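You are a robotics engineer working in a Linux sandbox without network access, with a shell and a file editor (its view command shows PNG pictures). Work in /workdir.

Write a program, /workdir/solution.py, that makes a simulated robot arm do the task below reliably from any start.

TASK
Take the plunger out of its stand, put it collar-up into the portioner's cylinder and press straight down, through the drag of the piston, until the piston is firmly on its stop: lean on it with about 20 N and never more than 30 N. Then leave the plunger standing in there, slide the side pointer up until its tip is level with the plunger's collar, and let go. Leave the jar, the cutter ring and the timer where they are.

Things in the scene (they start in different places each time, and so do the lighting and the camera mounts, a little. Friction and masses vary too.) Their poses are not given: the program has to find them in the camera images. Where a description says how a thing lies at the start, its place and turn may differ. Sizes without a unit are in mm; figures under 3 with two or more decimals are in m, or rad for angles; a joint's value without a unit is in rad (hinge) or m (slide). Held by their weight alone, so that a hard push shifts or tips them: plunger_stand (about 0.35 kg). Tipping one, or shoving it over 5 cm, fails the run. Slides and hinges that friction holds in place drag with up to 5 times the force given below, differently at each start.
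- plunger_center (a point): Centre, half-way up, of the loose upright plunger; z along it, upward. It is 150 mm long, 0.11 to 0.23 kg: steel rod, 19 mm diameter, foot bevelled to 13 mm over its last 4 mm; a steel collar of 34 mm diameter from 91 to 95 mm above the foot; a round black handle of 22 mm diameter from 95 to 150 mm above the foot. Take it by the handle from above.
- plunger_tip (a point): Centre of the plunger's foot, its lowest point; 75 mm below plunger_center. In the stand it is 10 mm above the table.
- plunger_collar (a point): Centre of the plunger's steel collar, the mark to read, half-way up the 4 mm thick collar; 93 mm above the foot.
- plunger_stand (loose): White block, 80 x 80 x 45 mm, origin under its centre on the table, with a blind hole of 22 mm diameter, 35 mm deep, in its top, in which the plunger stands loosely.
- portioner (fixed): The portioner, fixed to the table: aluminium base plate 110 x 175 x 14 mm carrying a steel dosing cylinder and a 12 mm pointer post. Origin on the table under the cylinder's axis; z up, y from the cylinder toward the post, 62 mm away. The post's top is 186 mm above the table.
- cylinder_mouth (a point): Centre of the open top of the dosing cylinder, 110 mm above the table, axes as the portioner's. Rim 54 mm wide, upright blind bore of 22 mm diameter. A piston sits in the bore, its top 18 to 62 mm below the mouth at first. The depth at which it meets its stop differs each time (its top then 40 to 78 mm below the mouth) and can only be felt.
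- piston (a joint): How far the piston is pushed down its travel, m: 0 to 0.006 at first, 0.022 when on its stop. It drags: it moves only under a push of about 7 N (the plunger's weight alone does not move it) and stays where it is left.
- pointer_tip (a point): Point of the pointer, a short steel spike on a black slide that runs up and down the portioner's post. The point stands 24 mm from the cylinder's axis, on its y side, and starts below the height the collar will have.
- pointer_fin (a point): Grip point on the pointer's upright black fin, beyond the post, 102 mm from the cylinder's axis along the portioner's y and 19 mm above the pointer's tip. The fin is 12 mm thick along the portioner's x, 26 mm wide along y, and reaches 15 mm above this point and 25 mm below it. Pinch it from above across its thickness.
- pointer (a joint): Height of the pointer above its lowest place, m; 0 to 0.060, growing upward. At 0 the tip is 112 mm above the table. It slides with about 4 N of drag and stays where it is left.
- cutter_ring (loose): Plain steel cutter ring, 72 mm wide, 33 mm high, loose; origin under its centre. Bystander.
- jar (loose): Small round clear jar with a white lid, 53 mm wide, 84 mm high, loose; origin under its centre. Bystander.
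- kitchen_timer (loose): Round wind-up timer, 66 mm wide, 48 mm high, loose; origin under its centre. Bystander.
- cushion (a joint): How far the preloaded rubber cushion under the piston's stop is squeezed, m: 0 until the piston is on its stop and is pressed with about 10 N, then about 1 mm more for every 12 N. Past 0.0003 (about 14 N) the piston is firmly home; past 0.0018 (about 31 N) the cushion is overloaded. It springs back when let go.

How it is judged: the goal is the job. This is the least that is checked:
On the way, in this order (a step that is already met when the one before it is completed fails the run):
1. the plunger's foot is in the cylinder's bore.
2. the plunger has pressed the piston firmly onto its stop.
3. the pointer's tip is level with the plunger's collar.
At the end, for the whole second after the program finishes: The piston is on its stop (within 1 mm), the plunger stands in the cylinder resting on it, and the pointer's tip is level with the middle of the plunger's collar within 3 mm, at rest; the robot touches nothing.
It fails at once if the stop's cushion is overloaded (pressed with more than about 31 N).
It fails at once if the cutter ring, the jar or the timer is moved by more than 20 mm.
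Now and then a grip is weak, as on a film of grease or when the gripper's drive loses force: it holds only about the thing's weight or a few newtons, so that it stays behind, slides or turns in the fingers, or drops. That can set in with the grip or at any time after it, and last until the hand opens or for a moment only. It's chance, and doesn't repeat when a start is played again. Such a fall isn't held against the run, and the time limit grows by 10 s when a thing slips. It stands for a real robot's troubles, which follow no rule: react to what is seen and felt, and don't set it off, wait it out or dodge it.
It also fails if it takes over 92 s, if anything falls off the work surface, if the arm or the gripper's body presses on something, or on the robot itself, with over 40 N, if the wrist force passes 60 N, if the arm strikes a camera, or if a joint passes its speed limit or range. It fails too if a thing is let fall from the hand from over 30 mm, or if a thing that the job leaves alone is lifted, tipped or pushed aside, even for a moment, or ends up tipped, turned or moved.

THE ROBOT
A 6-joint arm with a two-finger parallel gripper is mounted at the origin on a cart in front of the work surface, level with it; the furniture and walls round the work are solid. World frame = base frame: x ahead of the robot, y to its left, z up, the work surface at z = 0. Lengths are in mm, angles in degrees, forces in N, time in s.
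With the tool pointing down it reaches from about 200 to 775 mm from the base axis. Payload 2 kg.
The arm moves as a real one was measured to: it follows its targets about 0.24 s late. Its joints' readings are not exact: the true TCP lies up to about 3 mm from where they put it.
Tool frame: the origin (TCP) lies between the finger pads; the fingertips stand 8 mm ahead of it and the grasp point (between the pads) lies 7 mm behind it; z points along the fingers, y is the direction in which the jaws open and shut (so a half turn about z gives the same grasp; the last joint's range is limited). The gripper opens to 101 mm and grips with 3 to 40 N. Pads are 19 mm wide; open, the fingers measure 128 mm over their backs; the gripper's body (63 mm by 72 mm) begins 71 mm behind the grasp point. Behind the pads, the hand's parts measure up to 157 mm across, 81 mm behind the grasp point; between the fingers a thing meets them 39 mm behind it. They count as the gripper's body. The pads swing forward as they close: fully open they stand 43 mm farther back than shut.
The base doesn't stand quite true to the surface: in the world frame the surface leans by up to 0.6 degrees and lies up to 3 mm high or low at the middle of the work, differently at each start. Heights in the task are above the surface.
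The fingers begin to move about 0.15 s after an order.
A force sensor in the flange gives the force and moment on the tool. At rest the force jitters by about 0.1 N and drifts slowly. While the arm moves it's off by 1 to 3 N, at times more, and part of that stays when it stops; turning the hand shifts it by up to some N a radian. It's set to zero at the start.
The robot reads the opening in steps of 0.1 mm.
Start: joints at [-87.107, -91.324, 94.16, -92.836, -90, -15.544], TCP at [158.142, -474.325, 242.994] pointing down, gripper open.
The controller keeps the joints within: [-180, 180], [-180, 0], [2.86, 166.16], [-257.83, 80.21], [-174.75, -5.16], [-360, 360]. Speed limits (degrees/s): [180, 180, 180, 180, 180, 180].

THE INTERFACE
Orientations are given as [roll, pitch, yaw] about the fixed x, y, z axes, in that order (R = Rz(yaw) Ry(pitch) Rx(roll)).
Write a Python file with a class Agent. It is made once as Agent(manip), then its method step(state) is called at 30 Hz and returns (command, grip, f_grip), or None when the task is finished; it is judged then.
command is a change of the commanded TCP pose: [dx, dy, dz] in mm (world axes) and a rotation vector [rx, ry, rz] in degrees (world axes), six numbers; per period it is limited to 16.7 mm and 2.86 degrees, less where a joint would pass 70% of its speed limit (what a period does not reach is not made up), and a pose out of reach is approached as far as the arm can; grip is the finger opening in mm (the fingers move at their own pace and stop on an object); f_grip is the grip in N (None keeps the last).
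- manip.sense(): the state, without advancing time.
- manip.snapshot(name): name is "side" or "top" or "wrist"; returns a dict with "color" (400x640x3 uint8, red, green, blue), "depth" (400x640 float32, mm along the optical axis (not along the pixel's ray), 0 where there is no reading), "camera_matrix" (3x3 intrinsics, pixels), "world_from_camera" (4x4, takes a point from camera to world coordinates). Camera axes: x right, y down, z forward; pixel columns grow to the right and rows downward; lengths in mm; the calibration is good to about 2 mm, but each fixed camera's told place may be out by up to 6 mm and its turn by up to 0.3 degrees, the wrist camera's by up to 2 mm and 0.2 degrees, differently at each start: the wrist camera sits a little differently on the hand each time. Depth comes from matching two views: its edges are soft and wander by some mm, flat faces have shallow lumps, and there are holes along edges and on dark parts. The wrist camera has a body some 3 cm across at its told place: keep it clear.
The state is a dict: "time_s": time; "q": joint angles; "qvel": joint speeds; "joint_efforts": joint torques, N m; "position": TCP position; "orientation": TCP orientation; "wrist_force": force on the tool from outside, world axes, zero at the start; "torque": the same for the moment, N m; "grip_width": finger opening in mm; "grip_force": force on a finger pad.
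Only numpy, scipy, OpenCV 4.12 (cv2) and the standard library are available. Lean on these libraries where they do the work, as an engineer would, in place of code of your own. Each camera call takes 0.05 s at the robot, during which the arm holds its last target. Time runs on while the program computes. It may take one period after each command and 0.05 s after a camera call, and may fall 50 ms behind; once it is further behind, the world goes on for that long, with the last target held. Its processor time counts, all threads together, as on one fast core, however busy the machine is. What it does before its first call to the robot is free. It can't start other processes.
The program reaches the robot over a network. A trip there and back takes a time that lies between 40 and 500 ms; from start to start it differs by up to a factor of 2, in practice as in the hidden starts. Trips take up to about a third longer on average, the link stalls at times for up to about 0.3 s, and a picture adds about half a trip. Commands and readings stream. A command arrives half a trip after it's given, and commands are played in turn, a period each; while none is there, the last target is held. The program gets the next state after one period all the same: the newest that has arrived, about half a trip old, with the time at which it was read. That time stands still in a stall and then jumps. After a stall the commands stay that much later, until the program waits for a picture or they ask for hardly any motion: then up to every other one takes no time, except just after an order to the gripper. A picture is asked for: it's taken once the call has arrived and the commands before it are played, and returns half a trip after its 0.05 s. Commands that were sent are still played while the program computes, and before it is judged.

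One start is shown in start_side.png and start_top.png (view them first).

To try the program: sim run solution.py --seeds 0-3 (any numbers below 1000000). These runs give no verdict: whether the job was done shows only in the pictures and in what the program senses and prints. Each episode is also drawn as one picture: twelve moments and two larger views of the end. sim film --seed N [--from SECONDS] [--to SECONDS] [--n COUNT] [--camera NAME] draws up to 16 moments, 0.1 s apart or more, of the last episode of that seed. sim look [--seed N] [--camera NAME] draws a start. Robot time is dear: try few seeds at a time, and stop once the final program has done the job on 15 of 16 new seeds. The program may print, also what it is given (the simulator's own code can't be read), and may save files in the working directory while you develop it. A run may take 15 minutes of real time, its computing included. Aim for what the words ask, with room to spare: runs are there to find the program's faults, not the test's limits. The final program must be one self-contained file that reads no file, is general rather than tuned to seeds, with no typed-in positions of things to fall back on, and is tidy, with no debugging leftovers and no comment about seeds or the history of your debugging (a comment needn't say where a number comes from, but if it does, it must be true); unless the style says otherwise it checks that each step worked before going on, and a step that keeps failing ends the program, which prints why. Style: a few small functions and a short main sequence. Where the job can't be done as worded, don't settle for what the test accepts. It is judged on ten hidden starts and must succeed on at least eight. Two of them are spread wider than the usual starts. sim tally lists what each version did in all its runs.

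View /workdir/start_side.png

View /workdir/start_top.png

```bash
cd /workdir; ls -la; sim --help; sim run --help; sim look --help; sim film --help; nproc; python3 -c "import matplotlib; print(matplotlib.__version__)"
```

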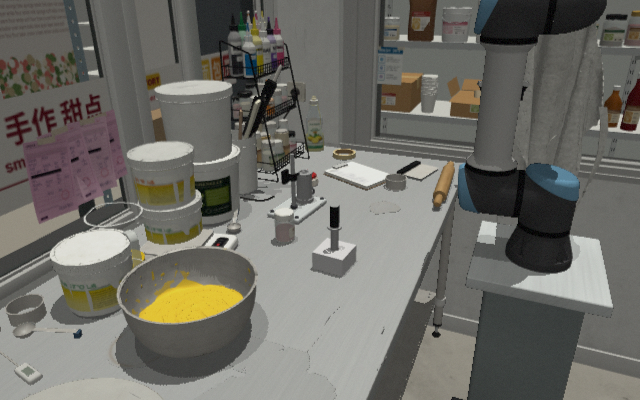

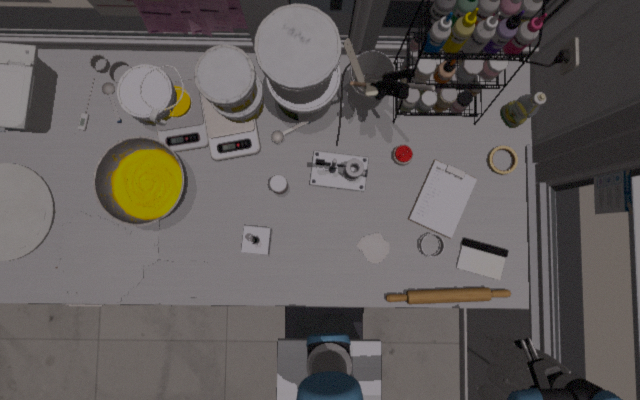

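```text
total 792
drwxr-xr-x  3 agent agent   4096 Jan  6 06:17 .
drwxr-xr-x 23 root  root    4096 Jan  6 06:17 ..
drwxr-xr-x  2 agent agent   4096 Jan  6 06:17 pics
-rw-r--r--  1 agent agent 402263 Jan  1  1970 start_side.png
-rw-r--r--  1 agent agent 392214 Jan  1  1970 start_top.png
usage: sim [-h] {run,look,film,tally} ...

positional arguments:
  {run,look,film,tally}

options:
  -h, --help            show this help message and exit
usage: sim run [-h] [--seeds SEEDS] [--film] program

positional arguments:
  program

options:
  -h, --help     show this help message and exit
  --seeds SEEDS
  --film
usage: sim look [-h] [--seed SEED] [--camera CAMERA]

options:
  -h, --help       show this help message and exit
  --seed SEED
  --camera CAMERA
usage: sim film [-h] [--seed SEED] [--from START] [--to STOP] [--n N]
                [--camera CAMERA]

options:
  -h, --help       show this help message and exit
  --seed SEED
  --from START
  --to STOP
  --n N
  --camera CAMERA
4
Traceback (most recent call last):
  File "<string>", line 1, in <module>
    import matplotlib; print(matplotlib.__version__)
    ^^^^^^^^^^^^^^^^^
ModuleNotFoundError: No module named 'matplotlib'
```

```bash
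cd /workdir; mkdir -p d; cat > cap.py <<'E'
import numpy as np, pickle, time, os
class Agent:
    def __init__(s, m):
        s.m=m
    def step(s, st):
        print(st)
        out={n:s.m.snapshot(n) for n in ('top','side','wrist')}
        out['st']=s.m.sense()
        print(out['st']['time_s'])
        for n in ('top','side','wrist'): print(n,out[n]['camera_matrix'],out[n]['world_from_camera'])
        pickle.dump(out,open('/workdir/d/cap_%d.pkl'%len(os.listdir('/workdir/d')),'wb'))
        return None
E
time sim run cap.py --seeds 0; ls d pics; for s in 1 2 3 4 5 6; do sim look --seed $s --camera top; done; sim tally
```

```text
seed 0: ran (2.02 s)
  peaks (forces smoothed over 0.04 s; joint_speed as a share of its limit): {'wrist_N': 0.02, 'joint_speed': 0.0}
  printed:
    {'time_s': 0.0, 'q': array([-87.10700278, -91.32374297,  94.1605716 , -92.83635155,
           -90.00021046, -15.5454909 ]), 'qvel': array([-0.0086722 , -0.03153996, -0.03400068, -0.00587984, -0.06990694,
            0.00579085]), 'joint_efforts': array([-8.38946783e-02, -2.12628805e+01, -2.25378103e+01, -2.41661361e+00,
           -2.27992143e-03,  1.85907647e-03]), 'position': array([ 158.13978302, -474.32177246,  242.98796909]), 'orientation': array([ 1.79999925e+02,  5.16041041e-04, -7.15615119e+01]), 'wrist_force': array([0., 0., 0.]), 'torque': array([-2.77938275e-05, -3.91068032e-04,  2.36561120e-04]), 'grip_force': 0.0, 'grip_width': 100.75}
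    0.6583
    top [[460.66609908   0.         320.44704281]
     [  0.         460.66609908 196.76579558]
     [  0.           0.           1.        ]] [[ 2.68048921e-03 -9.97203072e-01  7.46916886e-02  4.92543916e+02]
     [-9.99988670e-01 -2.37915132e-03  4.12310709e-03  6.15616297e+01]
     [-3.93387223e-03 -7.47018942e-02 -9.97198151e-01  1.41834242e+03]
     [ 0.00000000e+00  0.00000000e+00  0.00000000e+00  1.00000000e+00]]
    side [[481.51901395   0.         312.37958401]
     [  0.         481.51901395 192.25212823]
     [  0.           0.           1.        ]] [[-9.15389150e-01 -1.44551886e-01  3.75722579e-01  7.01507586e+01]
     [-4.02258624e-01  3.65145120e-01 -8.39557646e-01  1.15867984e+03]
     [-1.58336246e-02 -9.19659607e-01 -3.92397124e-01  6.28672563e+02]
     [ 0.00000000e+00  0.00000000e+00  0.00000000e+00  1.00000000e+00]]
    wrist [[386.94812795   0.         319.02831693]
     [  0.         386.94812795 196.93306385]
     [  0.           0.           1.        ]] [[-9.48727788e-01 -2.93973040e-01 -1.16169862e-01  2.05416369e+02]
     [-3.16093897e-01  8.82893585e-01  3.47251443e-01 -5.44421638e+02]
     [ 4.83063810e-04  3.66167678e-01 -9.30548762e-01  4.08501882e+02]
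     [ 0.00000000e+00  0.00000000e+00  0.00000000e+00  1.00000000e+00]]
1 run
d:
cap_0.pkl

pics:
picture: /workdir/pics/look_1.png
picture: /workdir/pics/look_2.png
picture: /workdir/pics/look_3.png
picture: /workdir/pics/look_4.png
picture: /workdir/pics/look_5.png
picture: /workdir/pics/look_6.png
version 1, cap.py: 1 runs, on seeds 0; peak wrist force 0 N, highest fall 0 mm, largest shift of a thing to be left alone 0 mm
The program as it stands hasn't run.

real	0m30.368s
user	0m0.054s
sys	0m0.012s
```

```bash
cd /workdir; for s in 7 8 9 10 11 12; do sim look --seed $s --camera top >/dev/null; done; python3 -c "
import cv2,numpy as np,pickle
ims=[cv2.imread(f'pics/look_{s}.png') for s in range(1,13)]
print(ims[0].shape)
ims=[cv2.resize(i[60:330,170:530],None,fx=1.4,fy=1.4) for i in ims]
cv2.imwrite('m.png',np.vstack([np.hstack(ims[k:k+3]) for k in (0,3,6,9)]))
d=pickle.load(open('d/cap_0.pkl','rb'))
o=[]
for n in ('top','side','wrist'):
  z=d[n]['depth']; v=z[z>0]; lo,hi={'top':(1200,1450),'side':(700,1600),'wrist':(100,800)}[n]
  c=cv2.applyColorMap(np.clip((z-lo)/(hi-lo)*255,0,255).astype('u1'),cv2.COLORMAP_TURBO); c[z==0]=0
  o.append(np.hstack([d[n]['color'][...,::-1],c]))
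cv2.imwrite('m2.png',np.vstack(o))
"
```

View /workdir/m.png

View /workdir/m2.png

```text
(400, 640, 3)
```

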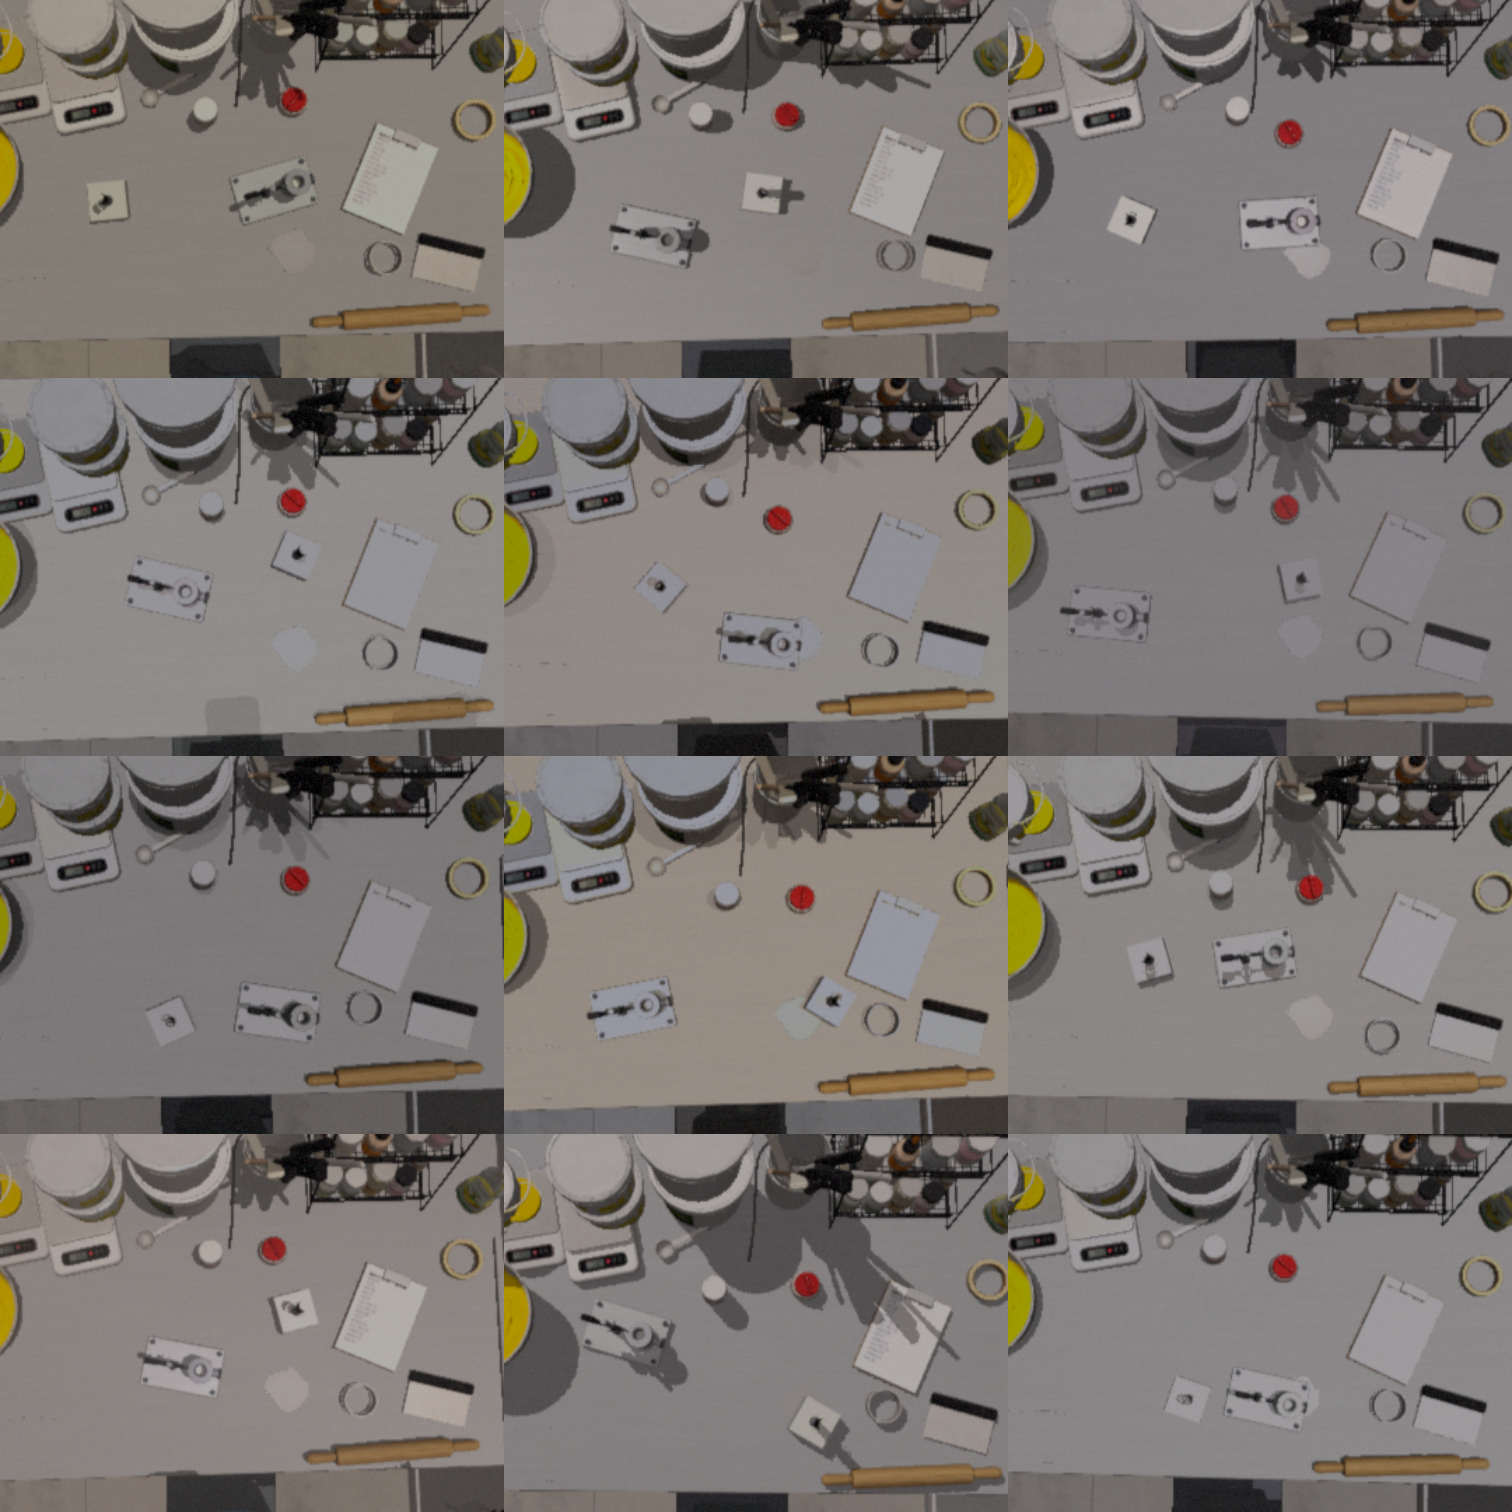

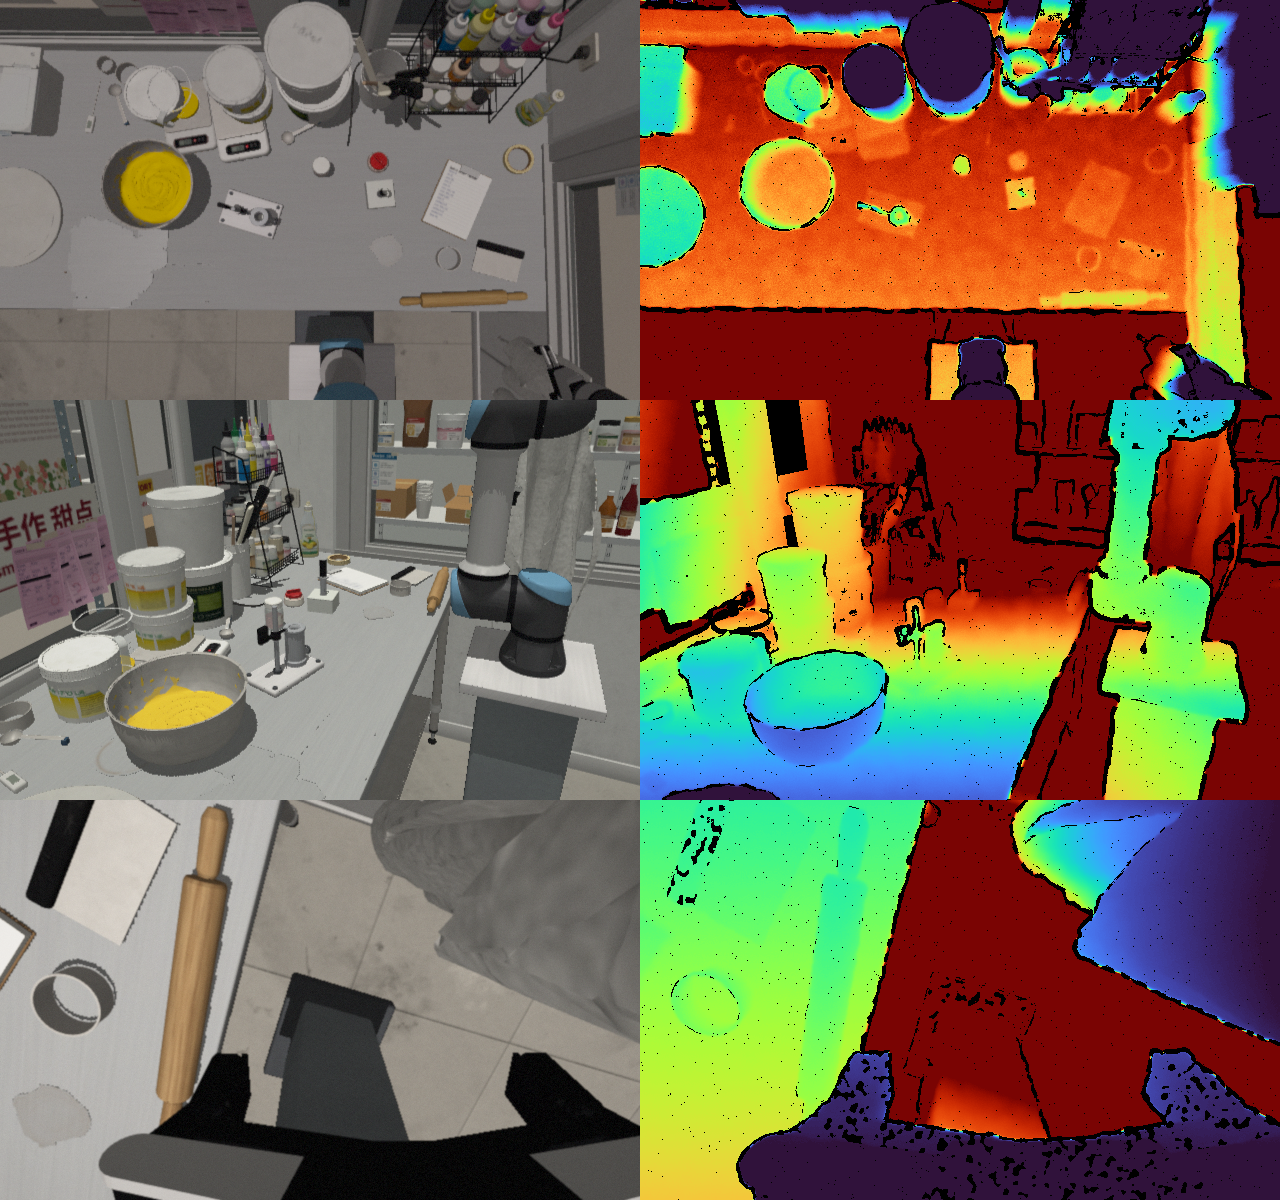

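```bash
cd /workdir; sed -i '/print/d' cap.py; sed -i "s/out\['st'\]=s.m.sense()/out['st']=s.m.sense(); print(out['st']['time_s'])/; s/len(os.listdir('\/workdir\/d'))/int(abs(out['top']['world_from_camera'][0,3])*1000)/" cap.py; time sim run cap.py --seeds 1-4; cat > hm.py <<'E'
import cv2,numpy as np,pickle,glob
def cloud(s):
    K,T,z=s['camera_matrix'],s['world_from_camera'],s['depth']
    v,u=np.nonzero(z>0); d=z[v,u]
    return np.c_[(u-K[0,2])/K[0,0]*d,(v-K[1,2])/K[1,1]*d,d]@T[:3,:3].T+T[:3,3]
o=[]
for f in sorted(glob.glob('d/cap*'))[:4]:
    d=pickle.load(open(f,'rb')); P=cloud(d['top'])
    H=np.full((150,250),-99.); i=((800-P[:,0])/4).astype(int); j=((500-P[:,1])/4).astype(int); k=(i>=0)&(i<150)&(j>=0)&(j<250)
    np.maximum.at(H,(i[k],j[k]),P[k,2])
    c=cv2.applyColorMap(np.clip((H+20)/220*255,0,255).astype('u1'),cv2.COLORMAP_TURBO); c[H==-99]=0
    o.append(cv2.resize(c,None,fx=3,fy=3,interpolation=0))
cv2.imwrite('m.png',np.vstack([np.hstack(o[:2]),np.hstack(o[2:])]))
d=pickle.load(open('d/cap_0.pkl','rb'))
cv2.imwrite('m2.png',cv2.resize(d['side']['color'][150:300,220:370,::-1],None,fx=6,fy=6,interpolation=cv2.INTER_CUBIC))
E
python3 hm.py
```

View /workdir/m.png

View /workdir/m2.png

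```text
seed 1: ran (2.21 s)
  peaks (forces smoothed over 0.04 s; joint_speed as a share of its limit): {'wrist_N': 0.03, 'joint_speed': 0.0}
  printed:
    0.825
seed 2: ran (2.19 s)
  peaks (forces smoothed over 0.04 s; joint_speed as a share of its limit): {'wrist_N': 0.02, 'joint_speed': 0.0}
  printed:
    0.825
seed 3: ran (2.02 s)
  peaks (forces smoothed over 0.04 s; joint_speed as a share of its limit): {'wrist_N': 0.04, 'joint_speed': 0.0}
  printed:
    0.6667
seed 4: ran (2.05 s)
  peaks (forces smoothed over 0.04 s; joint_speed as a share of its limit): {'wrist_N': 0.02, 'joint_speed': 0.0}
  printed:
    0.6917
4 run

real	0m23.766s
user	0m0.090s
sys	0m0.058s
```

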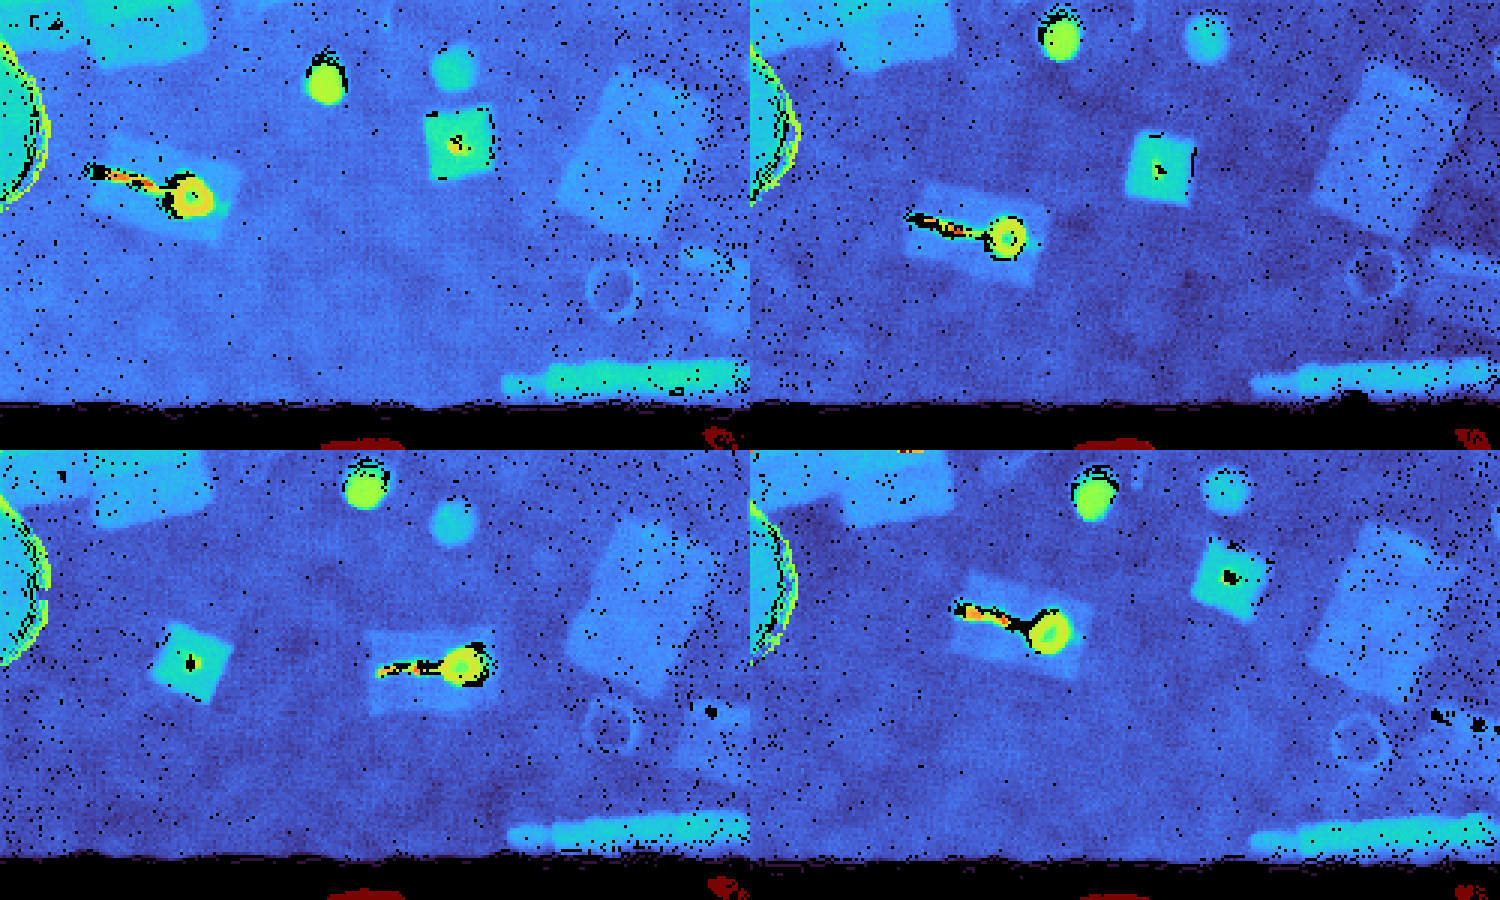

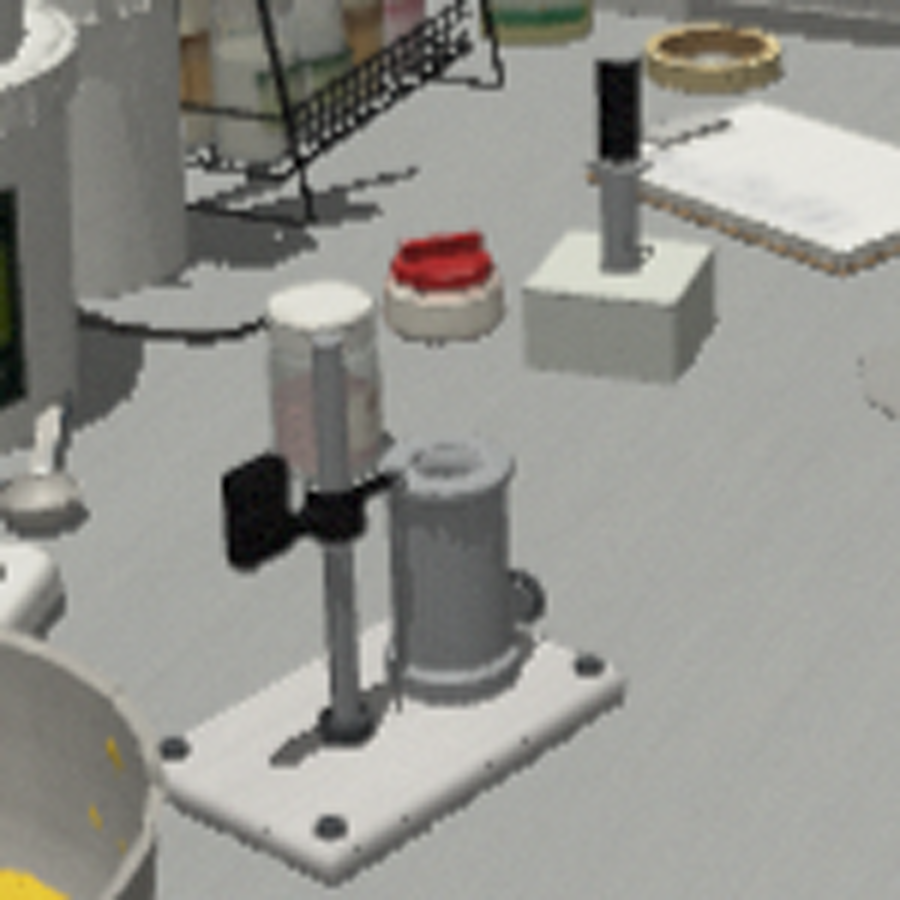

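```bash
cd /workdir; cat > base.py <<'E'
import cv2
import numpy as np
from scipy.spatial.transform import Rotation
cv2.setNumThreads(1)
DT=1/30
def cloud(s):
    K,T,z=s['camera_matrix'],s['world_from_camera'],s['depth']
    v,u=np.indices(z.shape)
    P=np.dstack([(u-K[0,2])/K[0,0]*z,(v-K[1,2])/K[1,1]*z,z])@T[:3,:3].T+T[:3,3]
    P[z<=0]=np.nan
    return P
def table(P):
    P=P[np.abs(P[:,2])<25][::5]
    A=np.c_[P[:,:2],np.ones(len(P))]; c=np.array([0,0,np.median(P[:,2])])
    for tol in (10,6,4,4):
        k=np.abs(A@c-P[:,2])<tol; c=np.linalg.lstsq(A[k],P[k,2],rcond=None)[0]
    return c
def coarse(s):
    P=cloud(s).reshape(-1,3); P=P[(P[:,0]>200)&(P[:,0]<800)&(np.abs(P[:,1])<600)]
    c=table(P); h=P[:,2]-P[:,:2]@c[:2]-c[2]
    H=np.full((150,300),np.nan,'f4'); np.fmax.at(H,(((P[:,0]-200)/4).astype(int),((P[:,1]+600)/4).astype(int)),h)
    def best(layers,turns):
        gx,gy=np.mgrid[-33:34,-33:34]*4.; out=[]
        for t in turns:
            cs,sn=np.cos(np.radians(t)),np.sin(np.radians(t)); x,y=cs*gx+sn*gy,-sn*gx+cs*gy
            sc=0
            for lo,hi,f in layers:
                k=f(x,y).astype('f4'); sc=sc+cv2.filter2D(((H>lo)&(H<hi)).astype('f4'),-1,k/k.sum(),borderType=0)
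            i,j=np.unravel_index(sc.argmax(),sc.shape); out.append((sc.max()/len(layers),202+4*i,-598+4*j,t))
        return max(out)
    box=lambda x,y:np.maximum(abs(x),abs(y))
    st=best([(35,56,lambda x,y:(box(x,y)<38)&(np.hypot(x,y)>16)),(-10,22,lambda x,y:(box(x,y)>46)&(box(x,y)<58))],range(0,90,10))
    po=best([(95,122,lambda x,y:(np.hypot(x,y)>12)&(np.hypot(x,y)<26)),(8,21,lambda x,y:(abs(x)<52)&(abs(x)>30)&(y>-45)&(y<115)),(60,200,lambda x,y:(abs(x)<6)&(y>35)&(y<112))],range(-180,180,8))
    return st,po
def down(yaw,tilt=0): return Rotation.from_euler('xyz',[180,tilt,yaw],degrees=True)
class Base:
    def __init__(s,m):
        s.m=m; s.g=None; s.grip=101; s.f=20
    def step(s,st):
        s.st=st
        if s.g is None:
            s.p=np.array(st['position']); s.R=Rotation.from_euler('xyz',st['orientation'],degrees=True); s.g=s.main()
        c=next(s.g,None)
        return None if c is None else (c,s.grip,s.f)
    def cmd(s,p,R=None):
        R=s.R if R is None else R
        c=np.r_[p-s.p,(R*s.R.inv()).as_rotvec(degrees=True)]; s.p=np.array(p,float); s.R=R; return c
    def wait(s,t):
        for _ in range(round(t/DT)): yield np.zeros(6)
    def move(s,p,R=None,v=250):
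        R=s.R if R is None else R; p0,R0=s.p,s.R; d=np.array(p)-p0; w=(R*R0.inv()).as_rotvec()
        T=max(1.5*np.linalg.norm(d)/v,1.5*np.degrees(np.linalg.norm(w))/80,np.sqrt(6*np.linalg.norm(d)/1000),DT); n=int(np.ceil(T/DT))
        for i in range(1,n+1):
            u=i/n; u=u*u*(3-2*u); yield s.cmd(p0+u*d,Rotation.from_rotvec(u*w)*R0)
    def settle(s):
        t=s.st['time_s']
        for i in range(60):
            if np.linalg.norm(s.st['position']-s.p)<0.3 and np.abs(s.st['qvel']).max()<.4: break
            yield np.zeros(6)
        print('settle',i,(s.st['position']-s.p).round(2))
E
cat > t.py <<'E'
from base import *
import glob,pickle,time
for f in sorted(glob.glob('d/cap*')):
    d=pickle.load(open(f,'rb')); t=time.time(); print(np.round(coarse(d['top']),2),time.time()-t)
E
python3 t.py
cat base.py > ex1.py; cat >> ex1.py <<'E'
import pickle
class Agent(Base):
    def main(s):
        top=s.m.snapshot('top'); st,po=coarse(top); print(st,po); out={'top':top,'st':st,'po':po}
        S=np.array([st[1],st[2],0.]); C=np.array([po[1],po[2],0.]); th=po[3]
        ey=np.array([-np.sin(np.radians(th)),np.cos(np.radians(th)),0]); ex=np.array([ey[1],-ey[0],0]); Z=np.array([0,0,1.])
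        yield from s.move(s.p+Z*50)
        for n,p,R in [('s1',S+Z*200,down(th-90)),('s2',S+Z*175,down(th-90)),('up',S+Z*260,down(th-90)),('p1',C+Z*260+ey*30,down(th-90)),('p2',C+Z*200+ey*20,down(th-90)),('up2',C+Z*240+ey*20,down(th-90)),('p3',C+Z*230+ey*50,down(th-180)),('p4',C+Z*200+ey*40-ex*30,down(th-180)),('p5',C+Z*190+ey*40-ex*30,down(th-180,20))]:
            yield from s.move(p,R); yield from s.settle()
            out[n]=s.m.snapshot('wrist'); out[n]['st']=s.st; print(n,s.st['time_s'],s.st['wrist_force'].round(2))
        pickle.dump(out,open('/workdir/d/ex1_%d.pkl'%st[1],'wb'))
E
sim run ex1.py --seeds 0-1; ls d
```

```text
[[   0.95  610.   -114.     10.  ]
 [   0.74  538.    242.    -12.  ]] 3.178056001663208
[[  0.96 574.   -46.    80.  ]
 [  0.64 482.   158.   -12.  ]] 3.146761894226074
[[   0.96  518.    246.     70.  ]
 [   0.66  510.   -114.      4.  ]] 3.2927005290985107
[[   0.92  626.   -138.     70.  ]
 [   0.73  558.    102.    -12.  ]] 2.94343900680542
[[   0.94  550.    270.      0.  ]
 [   0.7   574.   -126.     12.  ]] 3.2622556686401367
seed 0: ran (22.47 s, 0.72 s of it while the program computed)
  peaks (forces smoothed over 0.04 s; joint_speed as a share of its limit): {'wrist_N': 0.85, 'joint_speed': 0.44}
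  printed:
    (np.float32(0.95317185), np.int64(610), np.int64(-114), 10) (np.float32(0.7366279), np.int64(538), np.int64(242), -12)
    settle 18 [-0.23 -0.18  0.04]
    s1 5.6 [ 2.98 -2.05 -0.4 ]
    settle 20 [-0.   -0.    0.26]
    s2 6.925 [ 2.95 -0.71 -0.12]
    settle 22 [ 0.01 -0.   -0.27]
    up 8.625 [ 3.47 -1.83 -0.59]
    settle 21 [ 0.05 -0.22  0.01]
    p1 11.9417 [ 4.12 -1.56 -0.35]
    settle 21 [0.   0.03 0.22]
    p2 13.525 [ 2.56 -1.48  0.39]
    settle 21 [ 0.04  0.01 -0.2 ]
    up2 14.9833 [ 3.41 -1.48 -0.68]
    settle 25 [ 0.   -0.01  0.01]
    p3 17.75 [  3.46 -13.26  -0.97]
    settle 23 [0.13 0.02 0.14]
    p4 19.3167 [  4.46 -12.02  -0.21]
    settle 27 [0.   0.01 0.01]
    p5 20.8667 [  4.62 -12.08   2.26]
seed 1: ran (24.6 s, 0.65 s of it while the program computed)
  peaks (forces smoothed over 0.04 s; joint_speed as a share of its limit): {'wrist_N': 0.86, 'joint_speed': 0.44}
  printed:
    (np.float32(0.9375), np.int64(550), np.int64(270), 0) (np.float32(0.6993882), np.int64(574), np.int64(-126), 12)
    settle 19 [-0.1  -0.21  0.01]
    s1 7.1583 [-0.07 -0.32 -0.22]
    settle 22 [-0.  -0.   0.2]
    s2 8.575 [-0.69 -0.24  0.36]
    settle 23 [ 0.03  0.01 -0.22]
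    up 10.3667 [ 0.11 -0.23 -0.3 ]
    settle 21 [-0.01  0.29 -0.  ]
    p1 13.6167 [-0.05  0.41  0.03]
    settle 23 [-0.    0.04  0.24]
    p2 15.3333 [-0.38 -0.31 -0.18]
    settle 23 [ 0.02 -0.01 -0.24]
    up2 16.925 [-0.6  -0.01 -0.28]
    settle 25 [-0.   -0.01  0.01]
    p3 19.75 [-7.39  1.02 -0.05]
    settle 22 [0.18 0.11 0.2 ]
    p4 21.325 [-6.7   1.83  0.06]
    settle 27 [-0.   -0.01  0.  ]
    p5 22.925 [-7.74  1.92 -1.24]
seed 0 drawn, picture: /workdir/pics/film_7_0.png
seed 1 drawn, picture: /workdir/pics/film_7_1.png
2 run
cap_0.pkl
cap_475813.pkl
cap_479368.pkl
cap_502541.pkl
cap_503760.pkl
ex1_550.pkl
ex1_610.pkl
```

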